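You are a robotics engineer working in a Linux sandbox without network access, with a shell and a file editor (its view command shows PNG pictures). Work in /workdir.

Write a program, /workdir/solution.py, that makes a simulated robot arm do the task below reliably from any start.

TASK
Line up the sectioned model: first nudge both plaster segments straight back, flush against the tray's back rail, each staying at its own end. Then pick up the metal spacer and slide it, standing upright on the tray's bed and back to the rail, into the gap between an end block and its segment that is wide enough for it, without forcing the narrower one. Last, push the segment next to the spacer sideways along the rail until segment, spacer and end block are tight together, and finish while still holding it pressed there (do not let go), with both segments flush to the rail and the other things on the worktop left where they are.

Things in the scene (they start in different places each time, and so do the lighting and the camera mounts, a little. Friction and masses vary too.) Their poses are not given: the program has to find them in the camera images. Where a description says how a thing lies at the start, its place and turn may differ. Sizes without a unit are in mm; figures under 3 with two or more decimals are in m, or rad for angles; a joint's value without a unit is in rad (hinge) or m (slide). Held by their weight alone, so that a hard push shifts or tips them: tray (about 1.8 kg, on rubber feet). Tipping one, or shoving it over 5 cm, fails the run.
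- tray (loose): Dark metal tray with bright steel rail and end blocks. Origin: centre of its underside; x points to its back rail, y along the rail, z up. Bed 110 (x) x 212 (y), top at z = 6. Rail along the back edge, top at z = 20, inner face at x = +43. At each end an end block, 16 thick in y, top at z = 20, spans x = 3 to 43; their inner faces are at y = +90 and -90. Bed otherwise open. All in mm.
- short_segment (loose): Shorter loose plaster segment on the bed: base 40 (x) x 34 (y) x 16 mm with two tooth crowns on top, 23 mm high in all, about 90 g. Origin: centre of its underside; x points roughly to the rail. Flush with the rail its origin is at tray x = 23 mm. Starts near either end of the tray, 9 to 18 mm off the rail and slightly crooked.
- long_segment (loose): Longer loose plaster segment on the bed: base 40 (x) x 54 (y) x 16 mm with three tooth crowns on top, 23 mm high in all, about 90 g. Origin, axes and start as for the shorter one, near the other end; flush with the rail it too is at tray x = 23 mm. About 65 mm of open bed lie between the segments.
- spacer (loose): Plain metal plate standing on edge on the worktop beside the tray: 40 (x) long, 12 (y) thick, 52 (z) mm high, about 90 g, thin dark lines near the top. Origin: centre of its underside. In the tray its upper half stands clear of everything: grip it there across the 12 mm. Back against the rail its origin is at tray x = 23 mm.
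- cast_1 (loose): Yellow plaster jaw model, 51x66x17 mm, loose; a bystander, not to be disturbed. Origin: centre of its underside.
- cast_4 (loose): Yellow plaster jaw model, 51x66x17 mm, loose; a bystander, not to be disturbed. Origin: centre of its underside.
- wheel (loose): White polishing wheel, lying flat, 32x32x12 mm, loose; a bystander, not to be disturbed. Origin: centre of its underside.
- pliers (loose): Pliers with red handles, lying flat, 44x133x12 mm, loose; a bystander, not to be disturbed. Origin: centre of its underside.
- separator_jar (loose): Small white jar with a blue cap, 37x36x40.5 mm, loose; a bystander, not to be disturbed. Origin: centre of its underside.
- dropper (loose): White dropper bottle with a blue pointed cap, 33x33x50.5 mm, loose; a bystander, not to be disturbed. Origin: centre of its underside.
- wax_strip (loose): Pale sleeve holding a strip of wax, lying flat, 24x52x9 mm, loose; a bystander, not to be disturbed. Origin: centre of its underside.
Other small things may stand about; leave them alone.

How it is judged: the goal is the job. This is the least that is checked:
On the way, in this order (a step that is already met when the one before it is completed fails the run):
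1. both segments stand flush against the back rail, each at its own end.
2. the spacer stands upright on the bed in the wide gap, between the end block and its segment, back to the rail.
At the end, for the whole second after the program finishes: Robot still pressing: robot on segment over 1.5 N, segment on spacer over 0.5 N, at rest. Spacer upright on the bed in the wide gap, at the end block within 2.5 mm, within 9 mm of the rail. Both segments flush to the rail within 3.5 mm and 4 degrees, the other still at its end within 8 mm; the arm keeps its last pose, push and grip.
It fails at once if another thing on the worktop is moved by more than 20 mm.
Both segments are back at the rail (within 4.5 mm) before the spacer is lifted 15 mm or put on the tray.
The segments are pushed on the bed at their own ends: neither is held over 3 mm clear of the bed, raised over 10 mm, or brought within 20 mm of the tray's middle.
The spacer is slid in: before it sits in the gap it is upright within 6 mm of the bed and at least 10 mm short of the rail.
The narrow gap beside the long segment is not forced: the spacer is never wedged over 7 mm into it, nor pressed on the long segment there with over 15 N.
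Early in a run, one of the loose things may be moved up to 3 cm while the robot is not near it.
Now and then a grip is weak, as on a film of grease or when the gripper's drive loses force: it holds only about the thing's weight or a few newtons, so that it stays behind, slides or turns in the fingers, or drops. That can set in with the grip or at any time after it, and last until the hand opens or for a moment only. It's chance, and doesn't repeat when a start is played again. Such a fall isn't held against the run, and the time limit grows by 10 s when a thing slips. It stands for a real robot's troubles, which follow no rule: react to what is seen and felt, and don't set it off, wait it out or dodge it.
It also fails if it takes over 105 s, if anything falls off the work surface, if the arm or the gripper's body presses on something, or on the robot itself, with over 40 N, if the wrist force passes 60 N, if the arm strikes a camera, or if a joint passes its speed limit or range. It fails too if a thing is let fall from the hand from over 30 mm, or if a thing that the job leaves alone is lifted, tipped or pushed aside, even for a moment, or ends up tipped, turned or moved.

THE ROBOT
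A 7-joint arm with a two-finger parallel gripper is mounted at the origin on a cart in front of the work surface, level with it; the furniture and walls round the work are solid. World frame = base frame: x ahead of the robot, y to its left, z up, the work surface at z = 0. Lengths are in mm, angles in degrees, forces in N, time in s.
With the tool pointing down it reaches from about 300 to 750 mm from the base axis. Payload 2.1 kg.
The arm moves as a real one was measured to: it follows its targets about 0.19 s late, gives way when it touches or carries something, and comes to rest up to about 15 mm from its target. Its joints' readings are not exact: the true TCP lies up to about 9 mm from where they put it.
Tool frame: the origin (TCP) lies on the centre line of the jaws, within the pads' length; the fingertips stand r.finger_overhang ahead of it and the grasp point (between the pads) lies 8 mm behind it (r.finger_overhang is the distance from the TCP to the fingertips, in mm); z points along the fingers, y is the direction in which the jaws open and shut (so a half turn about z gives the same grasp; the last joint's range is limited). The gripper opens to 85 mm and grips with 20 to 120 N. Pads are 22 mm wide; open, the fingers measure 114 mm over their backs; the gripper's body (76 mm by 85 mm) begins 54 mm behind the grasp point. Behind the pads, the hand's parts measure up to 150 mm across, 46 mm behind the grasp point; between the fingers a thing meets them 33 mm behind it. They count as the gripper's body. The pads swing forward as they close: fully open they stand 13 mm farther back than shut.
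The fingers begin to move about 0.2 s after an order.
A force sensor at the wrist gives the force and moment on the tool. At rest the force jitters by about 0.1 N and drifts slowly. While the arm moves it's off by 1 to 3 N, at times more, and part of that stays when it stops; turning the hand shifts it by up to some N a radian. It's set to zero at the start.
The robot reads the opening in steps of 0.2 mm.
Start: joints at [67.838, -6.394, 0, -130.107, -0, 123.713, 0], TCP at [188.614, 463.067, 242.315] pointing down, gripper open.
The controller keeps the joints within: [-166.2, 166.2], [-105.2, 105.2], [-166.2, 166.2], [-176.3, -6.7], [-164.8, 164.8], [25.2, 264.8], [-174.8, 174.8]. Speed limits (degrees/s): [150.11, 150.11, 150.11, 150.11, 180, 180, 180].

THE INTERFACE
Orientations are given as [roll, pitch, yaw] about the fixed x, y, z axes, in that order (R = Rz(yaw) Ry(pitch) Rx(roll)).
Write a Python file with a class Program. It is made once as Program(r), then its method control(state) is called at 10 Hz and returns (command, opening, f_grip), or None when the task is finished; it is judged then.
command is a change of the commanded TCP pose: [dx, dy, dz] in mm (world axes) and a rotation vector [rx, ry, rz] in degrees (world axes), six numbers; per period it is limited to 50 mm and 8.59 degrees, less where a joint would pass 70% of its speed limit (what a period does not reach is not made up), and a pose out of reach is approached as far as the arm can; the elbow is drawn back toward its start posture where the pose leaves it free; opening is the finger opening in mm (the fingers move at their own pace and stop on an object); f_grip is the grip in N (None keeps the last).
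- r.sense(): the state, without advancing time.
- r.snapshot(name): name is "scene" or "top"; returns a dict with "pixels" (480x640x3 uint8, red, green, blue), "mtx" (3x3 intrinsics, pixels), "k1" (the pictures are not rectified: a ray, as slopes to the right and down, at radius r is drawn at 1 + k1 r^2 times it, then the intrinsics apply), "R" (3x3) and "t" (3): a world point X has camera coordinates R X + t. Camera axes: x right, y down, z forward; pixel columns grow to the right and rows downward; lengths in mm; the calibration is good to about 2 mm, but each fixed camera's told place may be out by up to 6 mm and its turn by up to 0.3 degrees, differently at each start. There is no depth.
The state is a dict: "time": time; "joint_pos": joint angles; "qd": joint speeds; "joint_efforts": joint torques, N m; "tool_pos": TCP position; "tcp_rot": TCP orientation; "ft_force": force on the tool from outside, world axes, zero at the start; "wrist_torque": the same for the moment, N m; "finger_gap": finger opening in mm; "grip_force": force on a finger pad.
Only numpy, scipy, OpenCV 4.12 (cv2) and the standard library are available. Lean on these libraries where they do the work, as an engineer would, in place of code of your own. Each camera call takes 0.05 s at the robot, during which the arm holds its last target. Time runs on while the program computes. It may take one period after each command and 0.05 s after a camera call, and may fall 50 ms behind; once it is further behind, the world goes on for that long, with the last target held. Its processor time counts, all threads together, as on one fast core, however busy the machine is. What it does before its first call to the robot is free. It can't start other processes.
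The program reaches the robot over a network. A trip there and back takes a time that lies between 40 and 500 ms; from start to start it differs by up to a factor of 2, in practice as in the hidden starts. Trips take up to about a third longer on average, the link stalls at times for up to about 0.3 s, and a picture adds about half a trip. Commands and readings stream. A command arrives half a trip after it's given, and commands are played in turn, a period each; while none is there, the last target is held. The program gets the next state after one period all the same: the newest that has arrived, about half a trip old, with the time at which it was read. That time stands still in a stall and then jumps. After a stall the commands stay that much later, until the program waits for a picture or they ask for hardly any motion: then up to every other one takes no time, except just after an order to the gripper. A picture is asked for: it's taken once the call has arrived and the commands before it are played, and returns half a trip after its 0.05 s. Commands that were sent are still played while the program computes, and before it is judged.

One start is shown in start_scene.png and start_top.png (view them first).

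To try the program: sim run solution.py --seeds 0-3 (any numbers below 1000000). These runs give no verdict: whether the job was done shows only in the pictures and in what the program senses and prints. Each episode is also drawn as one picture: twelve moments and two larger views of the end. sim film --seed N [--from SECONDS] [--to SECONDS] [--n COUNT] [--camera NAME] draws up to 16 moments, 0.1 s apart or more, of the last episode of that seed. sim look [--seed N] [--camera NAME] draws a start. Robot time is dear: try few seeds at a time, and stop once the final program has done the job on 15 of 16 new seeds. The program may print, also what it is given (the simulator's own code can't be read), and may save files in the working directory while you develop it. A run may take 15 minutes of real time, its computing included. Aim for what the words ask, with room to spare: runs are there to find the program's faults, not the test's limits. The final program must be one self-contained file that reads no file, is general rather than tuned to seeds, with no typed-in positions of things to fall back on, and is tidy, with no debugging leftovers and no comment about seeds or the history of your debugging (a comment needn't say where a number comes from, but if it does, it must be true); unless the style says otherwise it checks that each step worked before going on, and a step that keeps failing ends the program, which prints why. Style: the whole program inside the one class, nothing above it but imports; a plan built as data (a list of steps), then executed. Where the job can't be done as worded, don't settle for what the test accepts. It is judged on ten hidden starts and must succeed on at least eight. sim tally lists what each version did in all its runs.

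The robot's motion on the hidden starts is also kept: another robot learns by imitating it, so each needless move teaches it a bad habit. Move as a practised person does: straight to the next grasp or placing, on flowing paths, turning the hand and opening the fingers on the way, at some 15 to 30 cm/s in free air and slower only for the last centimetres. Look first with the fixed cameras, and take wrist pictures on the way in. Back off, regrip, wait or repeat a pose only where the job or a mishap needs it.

View /workdir/start_scene.png

View /workdir/start_top.png

```bash
cd /workdir; ls -la; sim --help; nproc; python3 -V; python3 -c "import matplotlib; print(matplotlib.__version__)"
```

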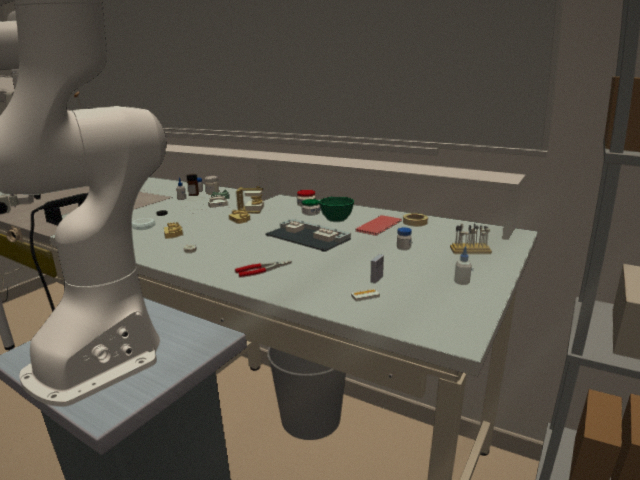

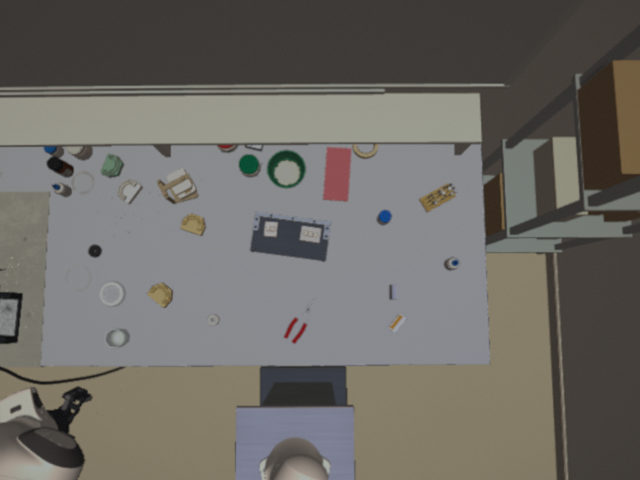

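```text
total 796
drwxr-xr-x  3 agent agent   4096 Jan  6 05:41 .
drwxr-xr-x 23 root  root    4096 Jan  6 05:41 ..
drwxr-xr-x  2 agent agent   4096 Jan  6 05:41 pics
-rw-r--r--  1 agent agent 466721 Jan  1  1970 start_scene.png
-rw-r--r--  1 agent agent 334812 Jan  1  1970 start_top.png
usage: sim [-h] {run,look,film,tally} ...

positional arguments:
  {run,look,film,tally}

options:
  -h, --help            show this help message and exit
4
Python 3.13.15
Traceback (most recent call last):
  File "<string>", line 1, in <module>
    import matplotlib; print(matplotlib.__version__)
    ^^^^^^^^^^^^^^^^^
ModuleNotFoundError: No module named 'matplotlib'
```

```bash
cd /workdir; sim run --help; sim look --help; sim film --help; sim tally; ls pics; python3 -c "
import cv2
a=cv2.imread('start_top.png');b=cv2.imread('start_scene.png')
A=cv2.resize(a[190:340,230:430],None,fx=6,fy=6,interpolation=cv2.INTER_CUBIC)
B=cv2.resize(b[190:310,240:440],None,fx=6,fy=6,interpolation=cv2.INTER_CUBIC)
cv2.imwrite('z.png',cv2.vconcat([A,B]))"; pip list 2>/dev/null
```

View /workdir/z.png

```text
usage: sim run [-h] [--seeds SEEDS] [--film] program

positional arguments:
  program

options:
  -h, --help     show this help message and exit
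  --seeds SEEDS
  --film
usage: sim look [-h] [--seed SEED] [--camera CAMERA]

options:
  -h, --help       show this help message and exit
  --seed SEED
  --camera CAMERA
usage: sim film [-h] [--seed SEED] [--from START] [--to STOP] [--n N]
                [--camera CAMERA]

options:
  -h, --help       show this help message and exit
  --seed SEED
  --from START
  --to STOP
  --n N
  --camera CAMERA
no runs yet
```

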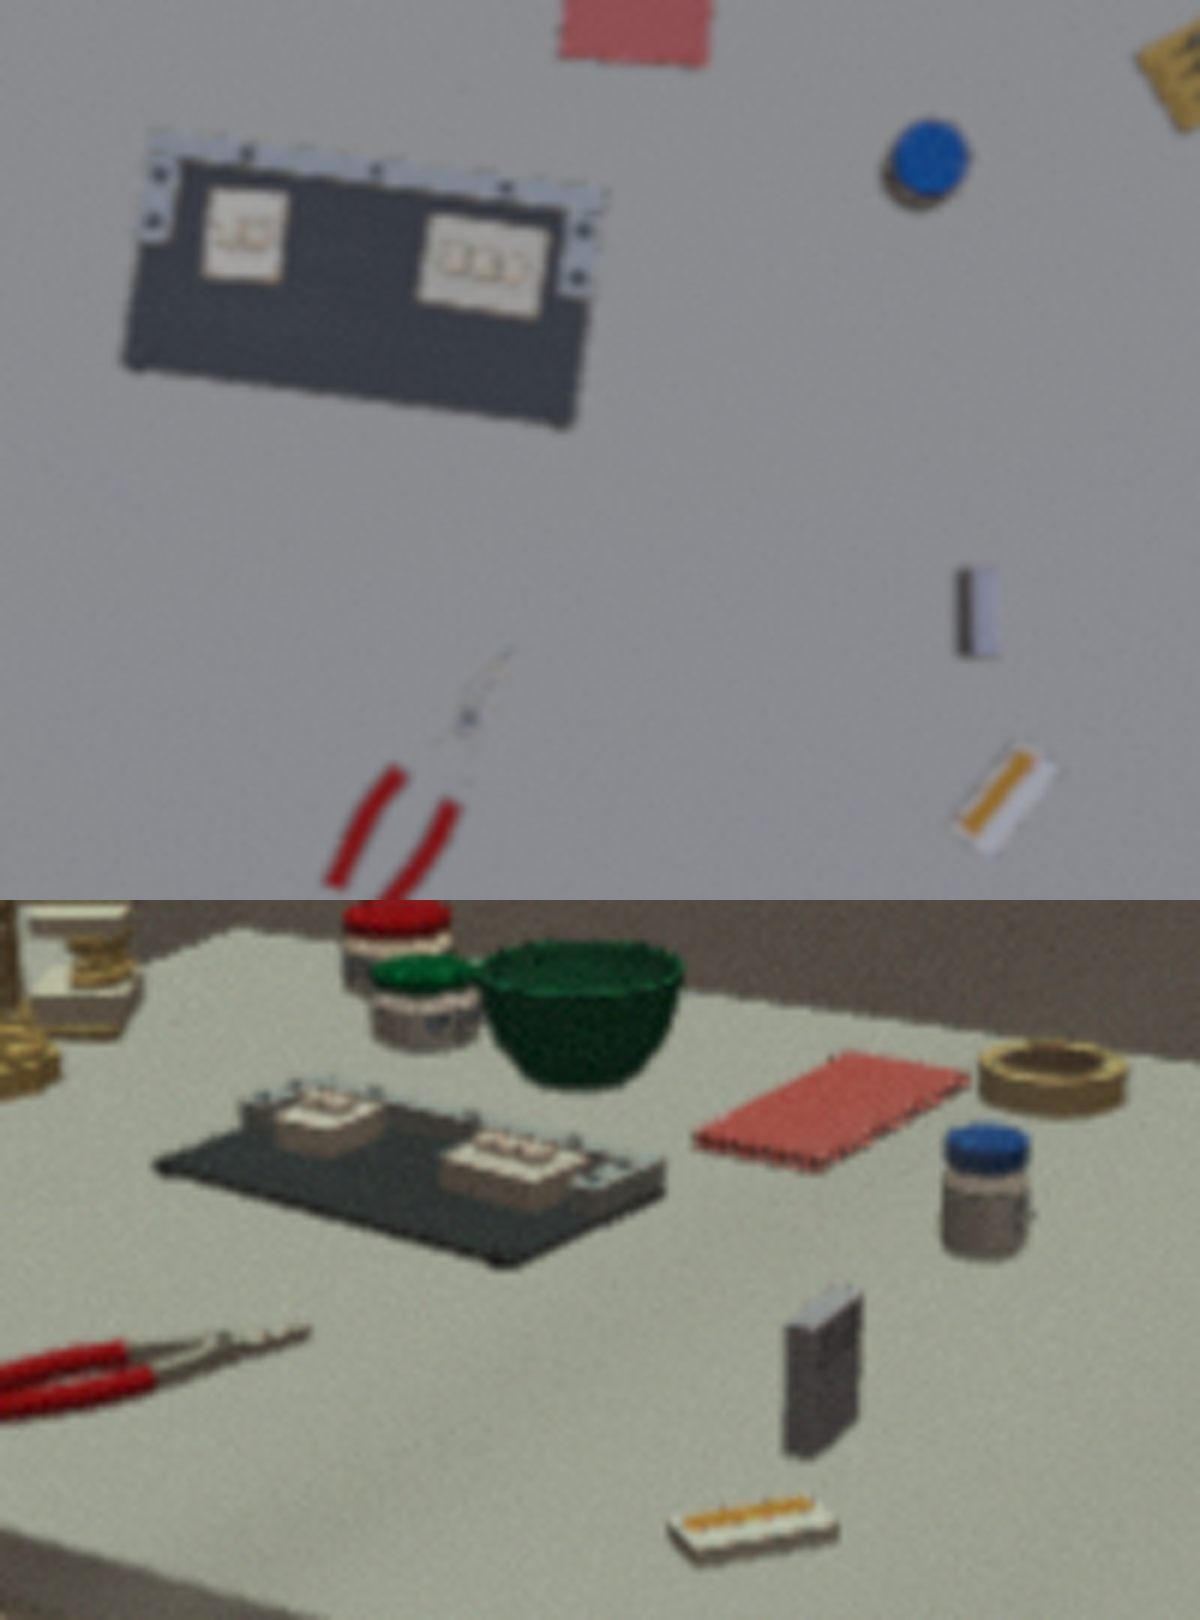

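```bash
cd /workdir; mkdir -p data; cat > grab.py <<'E'
import pickle, time, numpy as np, os
class Program:
    def __init__(s, r):
        s.r=r
        d={'state':r.sense(),'over':r.finger_overhang}
        for k in range(2):
            for n in ('top','scene'):
                d[n+str(k)]=r.snapshot(n); print(n, r.sense()['time'])
        n=len(os.listdir('/workdir/data'))
        pickle.dump(d,open('/workdir/data/g_%d.pkl'%int(time.time()*1000),'wb'))
        np.set_printoptions(precision=3,suppress=True)
        print(d['state'],d['over'],[a for a in dir(r) if a[0]!='_'])
        for n in ('top0','scene0'): print({k:v for k,v in d[n].items() if k!='pixels'})
    def control(s,st): return None
E
time sim run grab.py --seeds 0-1; ls data pics
```

```text
seed 0: ran (3.17 s)
  peaks (forces smoothed over 0.04 s; joint_speed as a share of its limit): {'wrist_N': 0.03, 'joint_speed': 0.0}
  printed:
    top 0.325
    scene 0.7833
    top 1.2417
    scene 1.7417
    {'time': 0.0, 'joint_pos': array([  67.838,   -6.278,    0.   , -130.129,    0.   ,  123.722,
              0.   ]), 'qd': array([-0.206, -0.084, -0.185, -0.04 ,  0.095,  0.306,  0.041]), 'joint_efforts': array([ -0.054, -26.969,  -0.111,  23.144,   0.662,   2.463,   0.08 ]), 'tool_pos': array([188.499, 462.79 , 241.145]), 'tcp_rot': array([180.   ,   0.129,  67.838]), 'ft_force': array([0., 0., 0.]), 'wrist_torque': array([-0.002, -0.001, -0.003]), 'grip_force': 0.0, 'finger_gap': 85.491} 11.0 ['PlanningError', 'finger_overhang', 'sense', 'snapshot']
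    {'mtx': array([[487.12 ,   0.   , 318.067],
           [  0.   , 487.12 , 251.632],
           [  0.   ,   0.   ,   1.   ]]), 'k1': -0.02013995876980851, 'R': array([[ 0.003, -1.   ,  0.002],
           [-0.995, -0.003, -0.099],
           [ 0.099, -0.001, -0.995]]), 't': array([ -33.333,  559.395, 1299.048])}
    {'mtx': array([[458.696,   0.   , 316.698],
           [  0.   , 458.696, 238.242],
           [  0.   ,   0.   ,   1.   ]]), 'k1': -0.1097144567620182, 'R': array([[ 0.524, -0.851, -0.031],
           [-0.302, -0.152, -0.941],
           [ 0.797,  0.502, -0.337]]), 't': array([-333.207,  187.552,  767.015])}
seed 1: ran (2.67 s)
  peaks (forces smoothed over 0.04 s; joint_speed as a share of its limit): {'wrist_N': 0.03, 'joint_speed': 0.0}
  printed:
    top 0.2417
    scene 0.6
    top 0.925
    scene 1.275
    {'time': 0.0, 'joint_pos': array([  67.838,   -6.278,    0.   , -130.129,    0.   ,  123.723,
             -0.   ]), 'qd': array([-0.176, -0.009,  0.201,  0.135,  0.12 ,  0.152,  0.099]), 'joint_efforts': array([ -0.047, -26.916,  -0.086,  23.207,   0.709,   2.483,   0.079]), 'tool_pos': array([188.5  , 462.791, 241.142]), 'tcp_rot': array([-180.   ,    0.129,   67.838]), 'ft_force': array([0., 0., 0.]), 'wrist_torque': array([ 0.003, -0.008,  0.002]), 'grip_force': 0.0, 'finger_gap': 85.491} 11.0 ['PlanningError', 'finger_overhang', 'sense', 'snapshot']
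    {'mtx': array([[487.12 ,   0.   , 318.067],
           [  0.   , 487.12 , 251.632],
           [  0.   ,   0.   ,   1.   ]]), 'k1': -0.02013995876980851, 'R': array([[-0.019, -1.   ,  0.005],
           [-0.997,  0.019, -0.075],
           [ 0.074, -0.007, -0.997]]), 't': array([ -39.151,  527.609, 1307.726])}
    {'mtx': array([[458.696,   0.   , 316.698],
           [  0.   , 458.696, 238.242],
           [  0.   ,   0.   ,   1.   ]]), 'k1': -0.1097144567620182, 'R': array([[ 0.531, -0.847, -0.004],
           [-0.288, -0.176, -0.942],
           [ 0.797,  0.501, -0.337]]), 't': array([-332.088,  188.693,  745.437])}
2 run
data:
g_1799214109333.pkl
g_1799214109692.pkl

pics:

real	0m5.543s
user	0m0.020s
sys	0m0.004s
```

```bash
cd /workdir; rm data/*; sed -i '/np.set_print/,/for n in (.top0/d; s/; print(n, r.sense()\[.time.\])//' grab.py; for s in $(seq 0 23); do sim run grab.py --seeds $s >/dev/null; mv data/g_* data/s$s.pkl; done; ls data pics
cat > mont.py <<'E'
import pickle,cv2,numpy as np
T=[];S=[]
for s in range(24):
    d=pickle.load(open(f'data/s{s}.pkl','rb'))
    T.append(cv2.resize(d['top0']['pixels'][130:380,130:490,::-1],None,fx=1.35,fy=1.35,interpolation=cv2.INTER_CUBIC));S.append(cv2.resize(d['scene0']['pixels'][150:350,130:530,::-1],None,fx=1.2,fy=1.2,interpolation=cv2.INTER_CUBIC))
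for n,L in (('mt',T),('ms',S)):
    cv2.imwrite(n+'.png',cv2.vconcat([cv2.hconcat(L[i:i+4]) for i in range(0,24,4)]))
E
python3 mont.py
```

View /workdir/mt.png

View /workdir/ms.png

```text
data:
s0.pkl
s1.pkl
s10.pkl
s11.pkl
s12.pkl
s13.pkl
s14.pkl
s15.pkl
s16.pkl
s17.pkl
s18.pkl
s19.pkl
s2.pkl
s20.pkl
s21.pkl
s22.pkl
s23.pkl
s3.pkl
s4.pkl
s5.pkl
s6.pkl
s7.pkl
s8.pkl
s9.pkl

pics:
```

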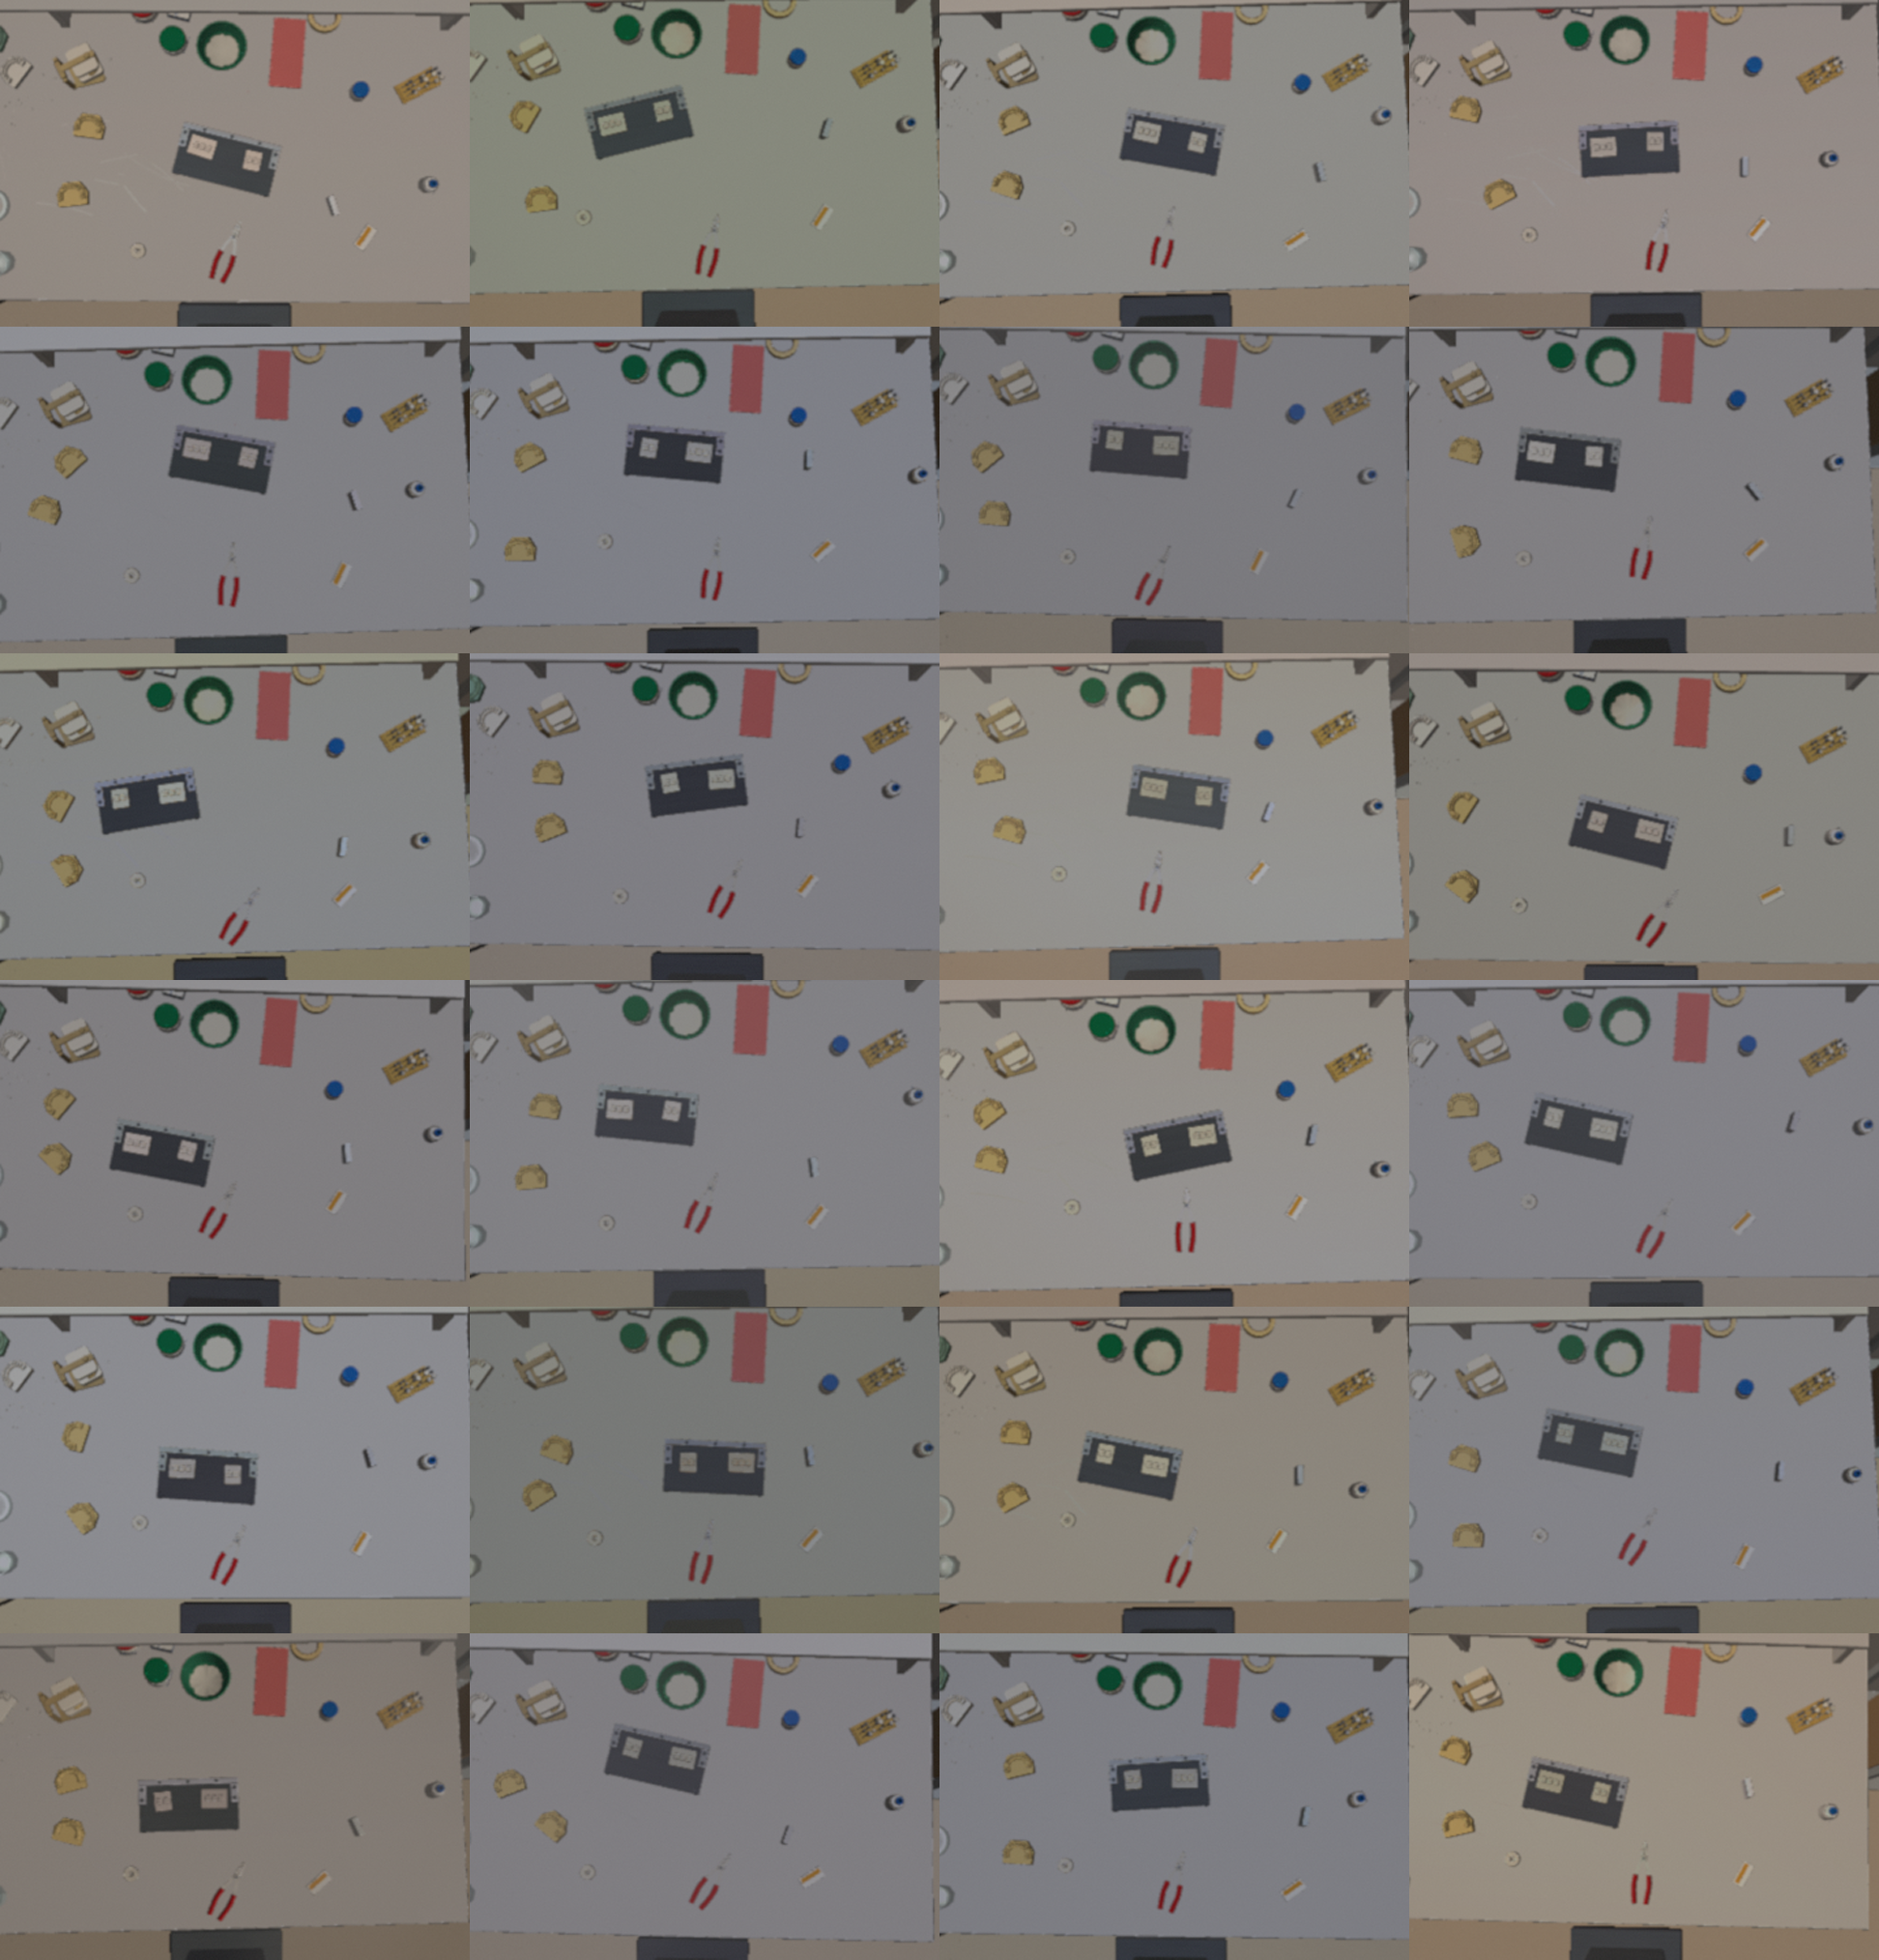

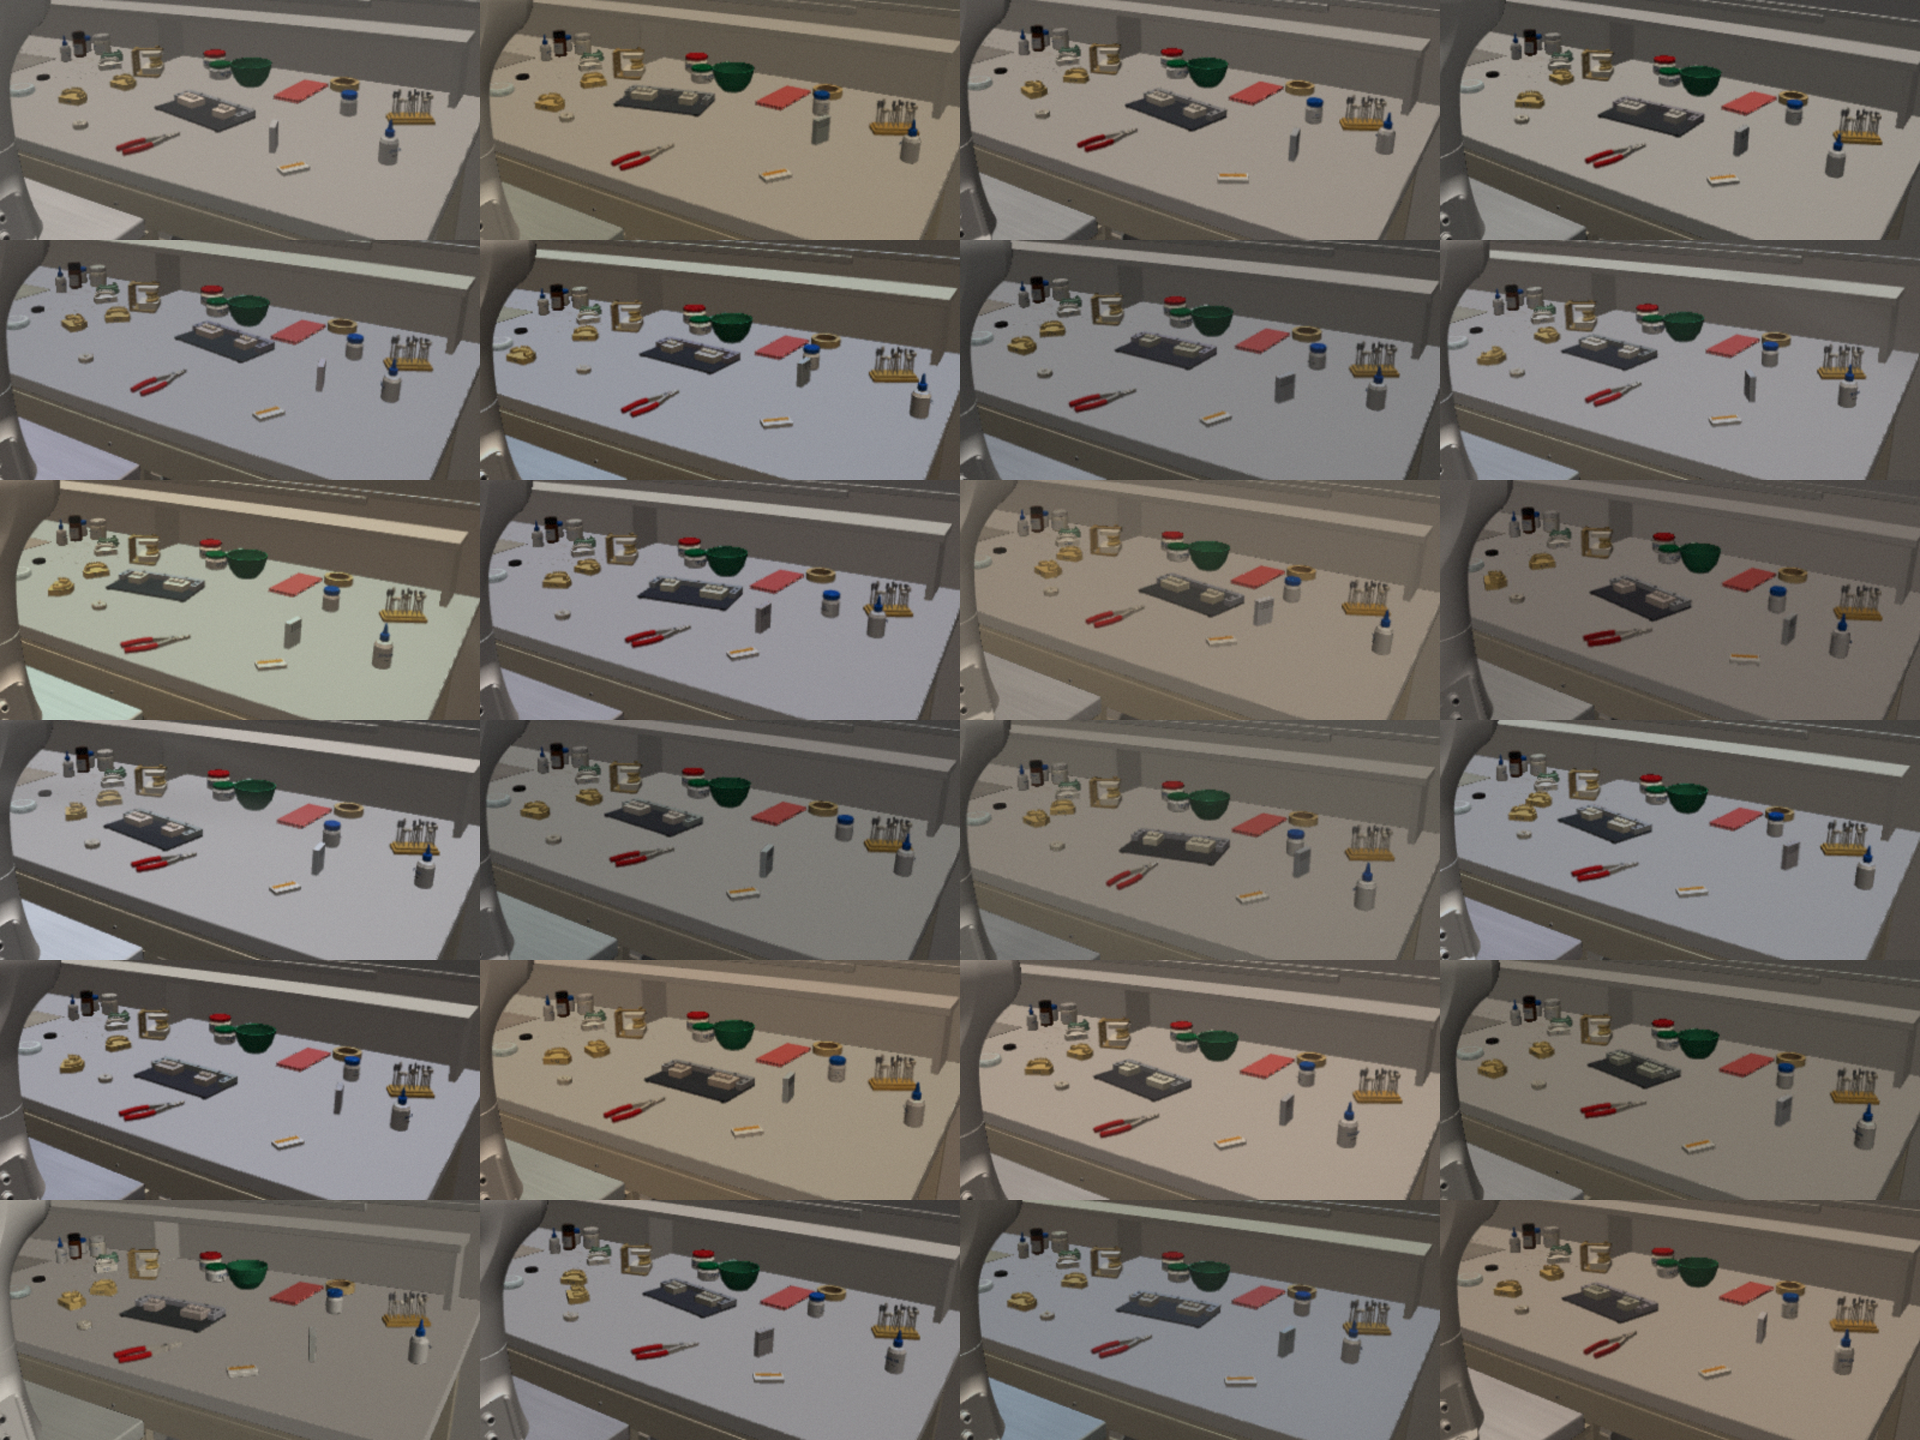

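```bash
cd /workdir; cat > z.py <<'E'
import pickle,cv2,numpy as np
def proj(c,X):
    p=X@c['R'].T+c['t'];u=p[...,:2]/p[...,2:];u=u*(1+c['k1']*(u**2).sum(-1,keepdims=True));return u*c['mtx'][0,0]+c['mtx'][:2,2]
rows=[]
for s in (0,6,20):
    d=pickle.load(open(f'data/s{s}.pkl','rb'))
    for n in('top0','scene0'): c=d[n];print(n,-c['R'].T@c['t'], (c['pixels'].astype(float)-d[n[:-1]+'1']['pixels']).std()/1.414)
    g=lambda im:np.clip(im*1.5,0,255).astype(np.uint8)
    a=cv2.resize(d['top0']['pixels'][190:305,225:420,::-1],None,fx=5,fy=5,interpolation=cv2.INTER_NEAREST)
    b=cv2.resize(d['scene0']['pixels'][190:305,220:415,::-1],None,fx=5,fy=5,interpolation=cv2.INTER_NEAREST)
    rows.append(g(cv2.hconcat([a,b])))
cv2.imwrite('z.png',cv2.vconcat(rows))
E
python3 z.py
```

View /workdir/z.png

```text
top0 [ 428.19751708  -29.81437048 1348.07915371] 0.7818397970713641
scene0 [-379.78371414 -640.22739752  424.72010551] 1.9731198517598894
top0 [ 411.13559294  -59.66953475 1368.73585703] 0.8227460422928582
scene0 [-362.1913936  -611.70684277  450.7649486 ] 2.0497288050240665
top0 [ 434.61080968  -35.46828124 1367.67658185] 0.8001954267631843
scene0 [-390.46560709 -632.82960523  423.20294599] 1.979244448367132
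```

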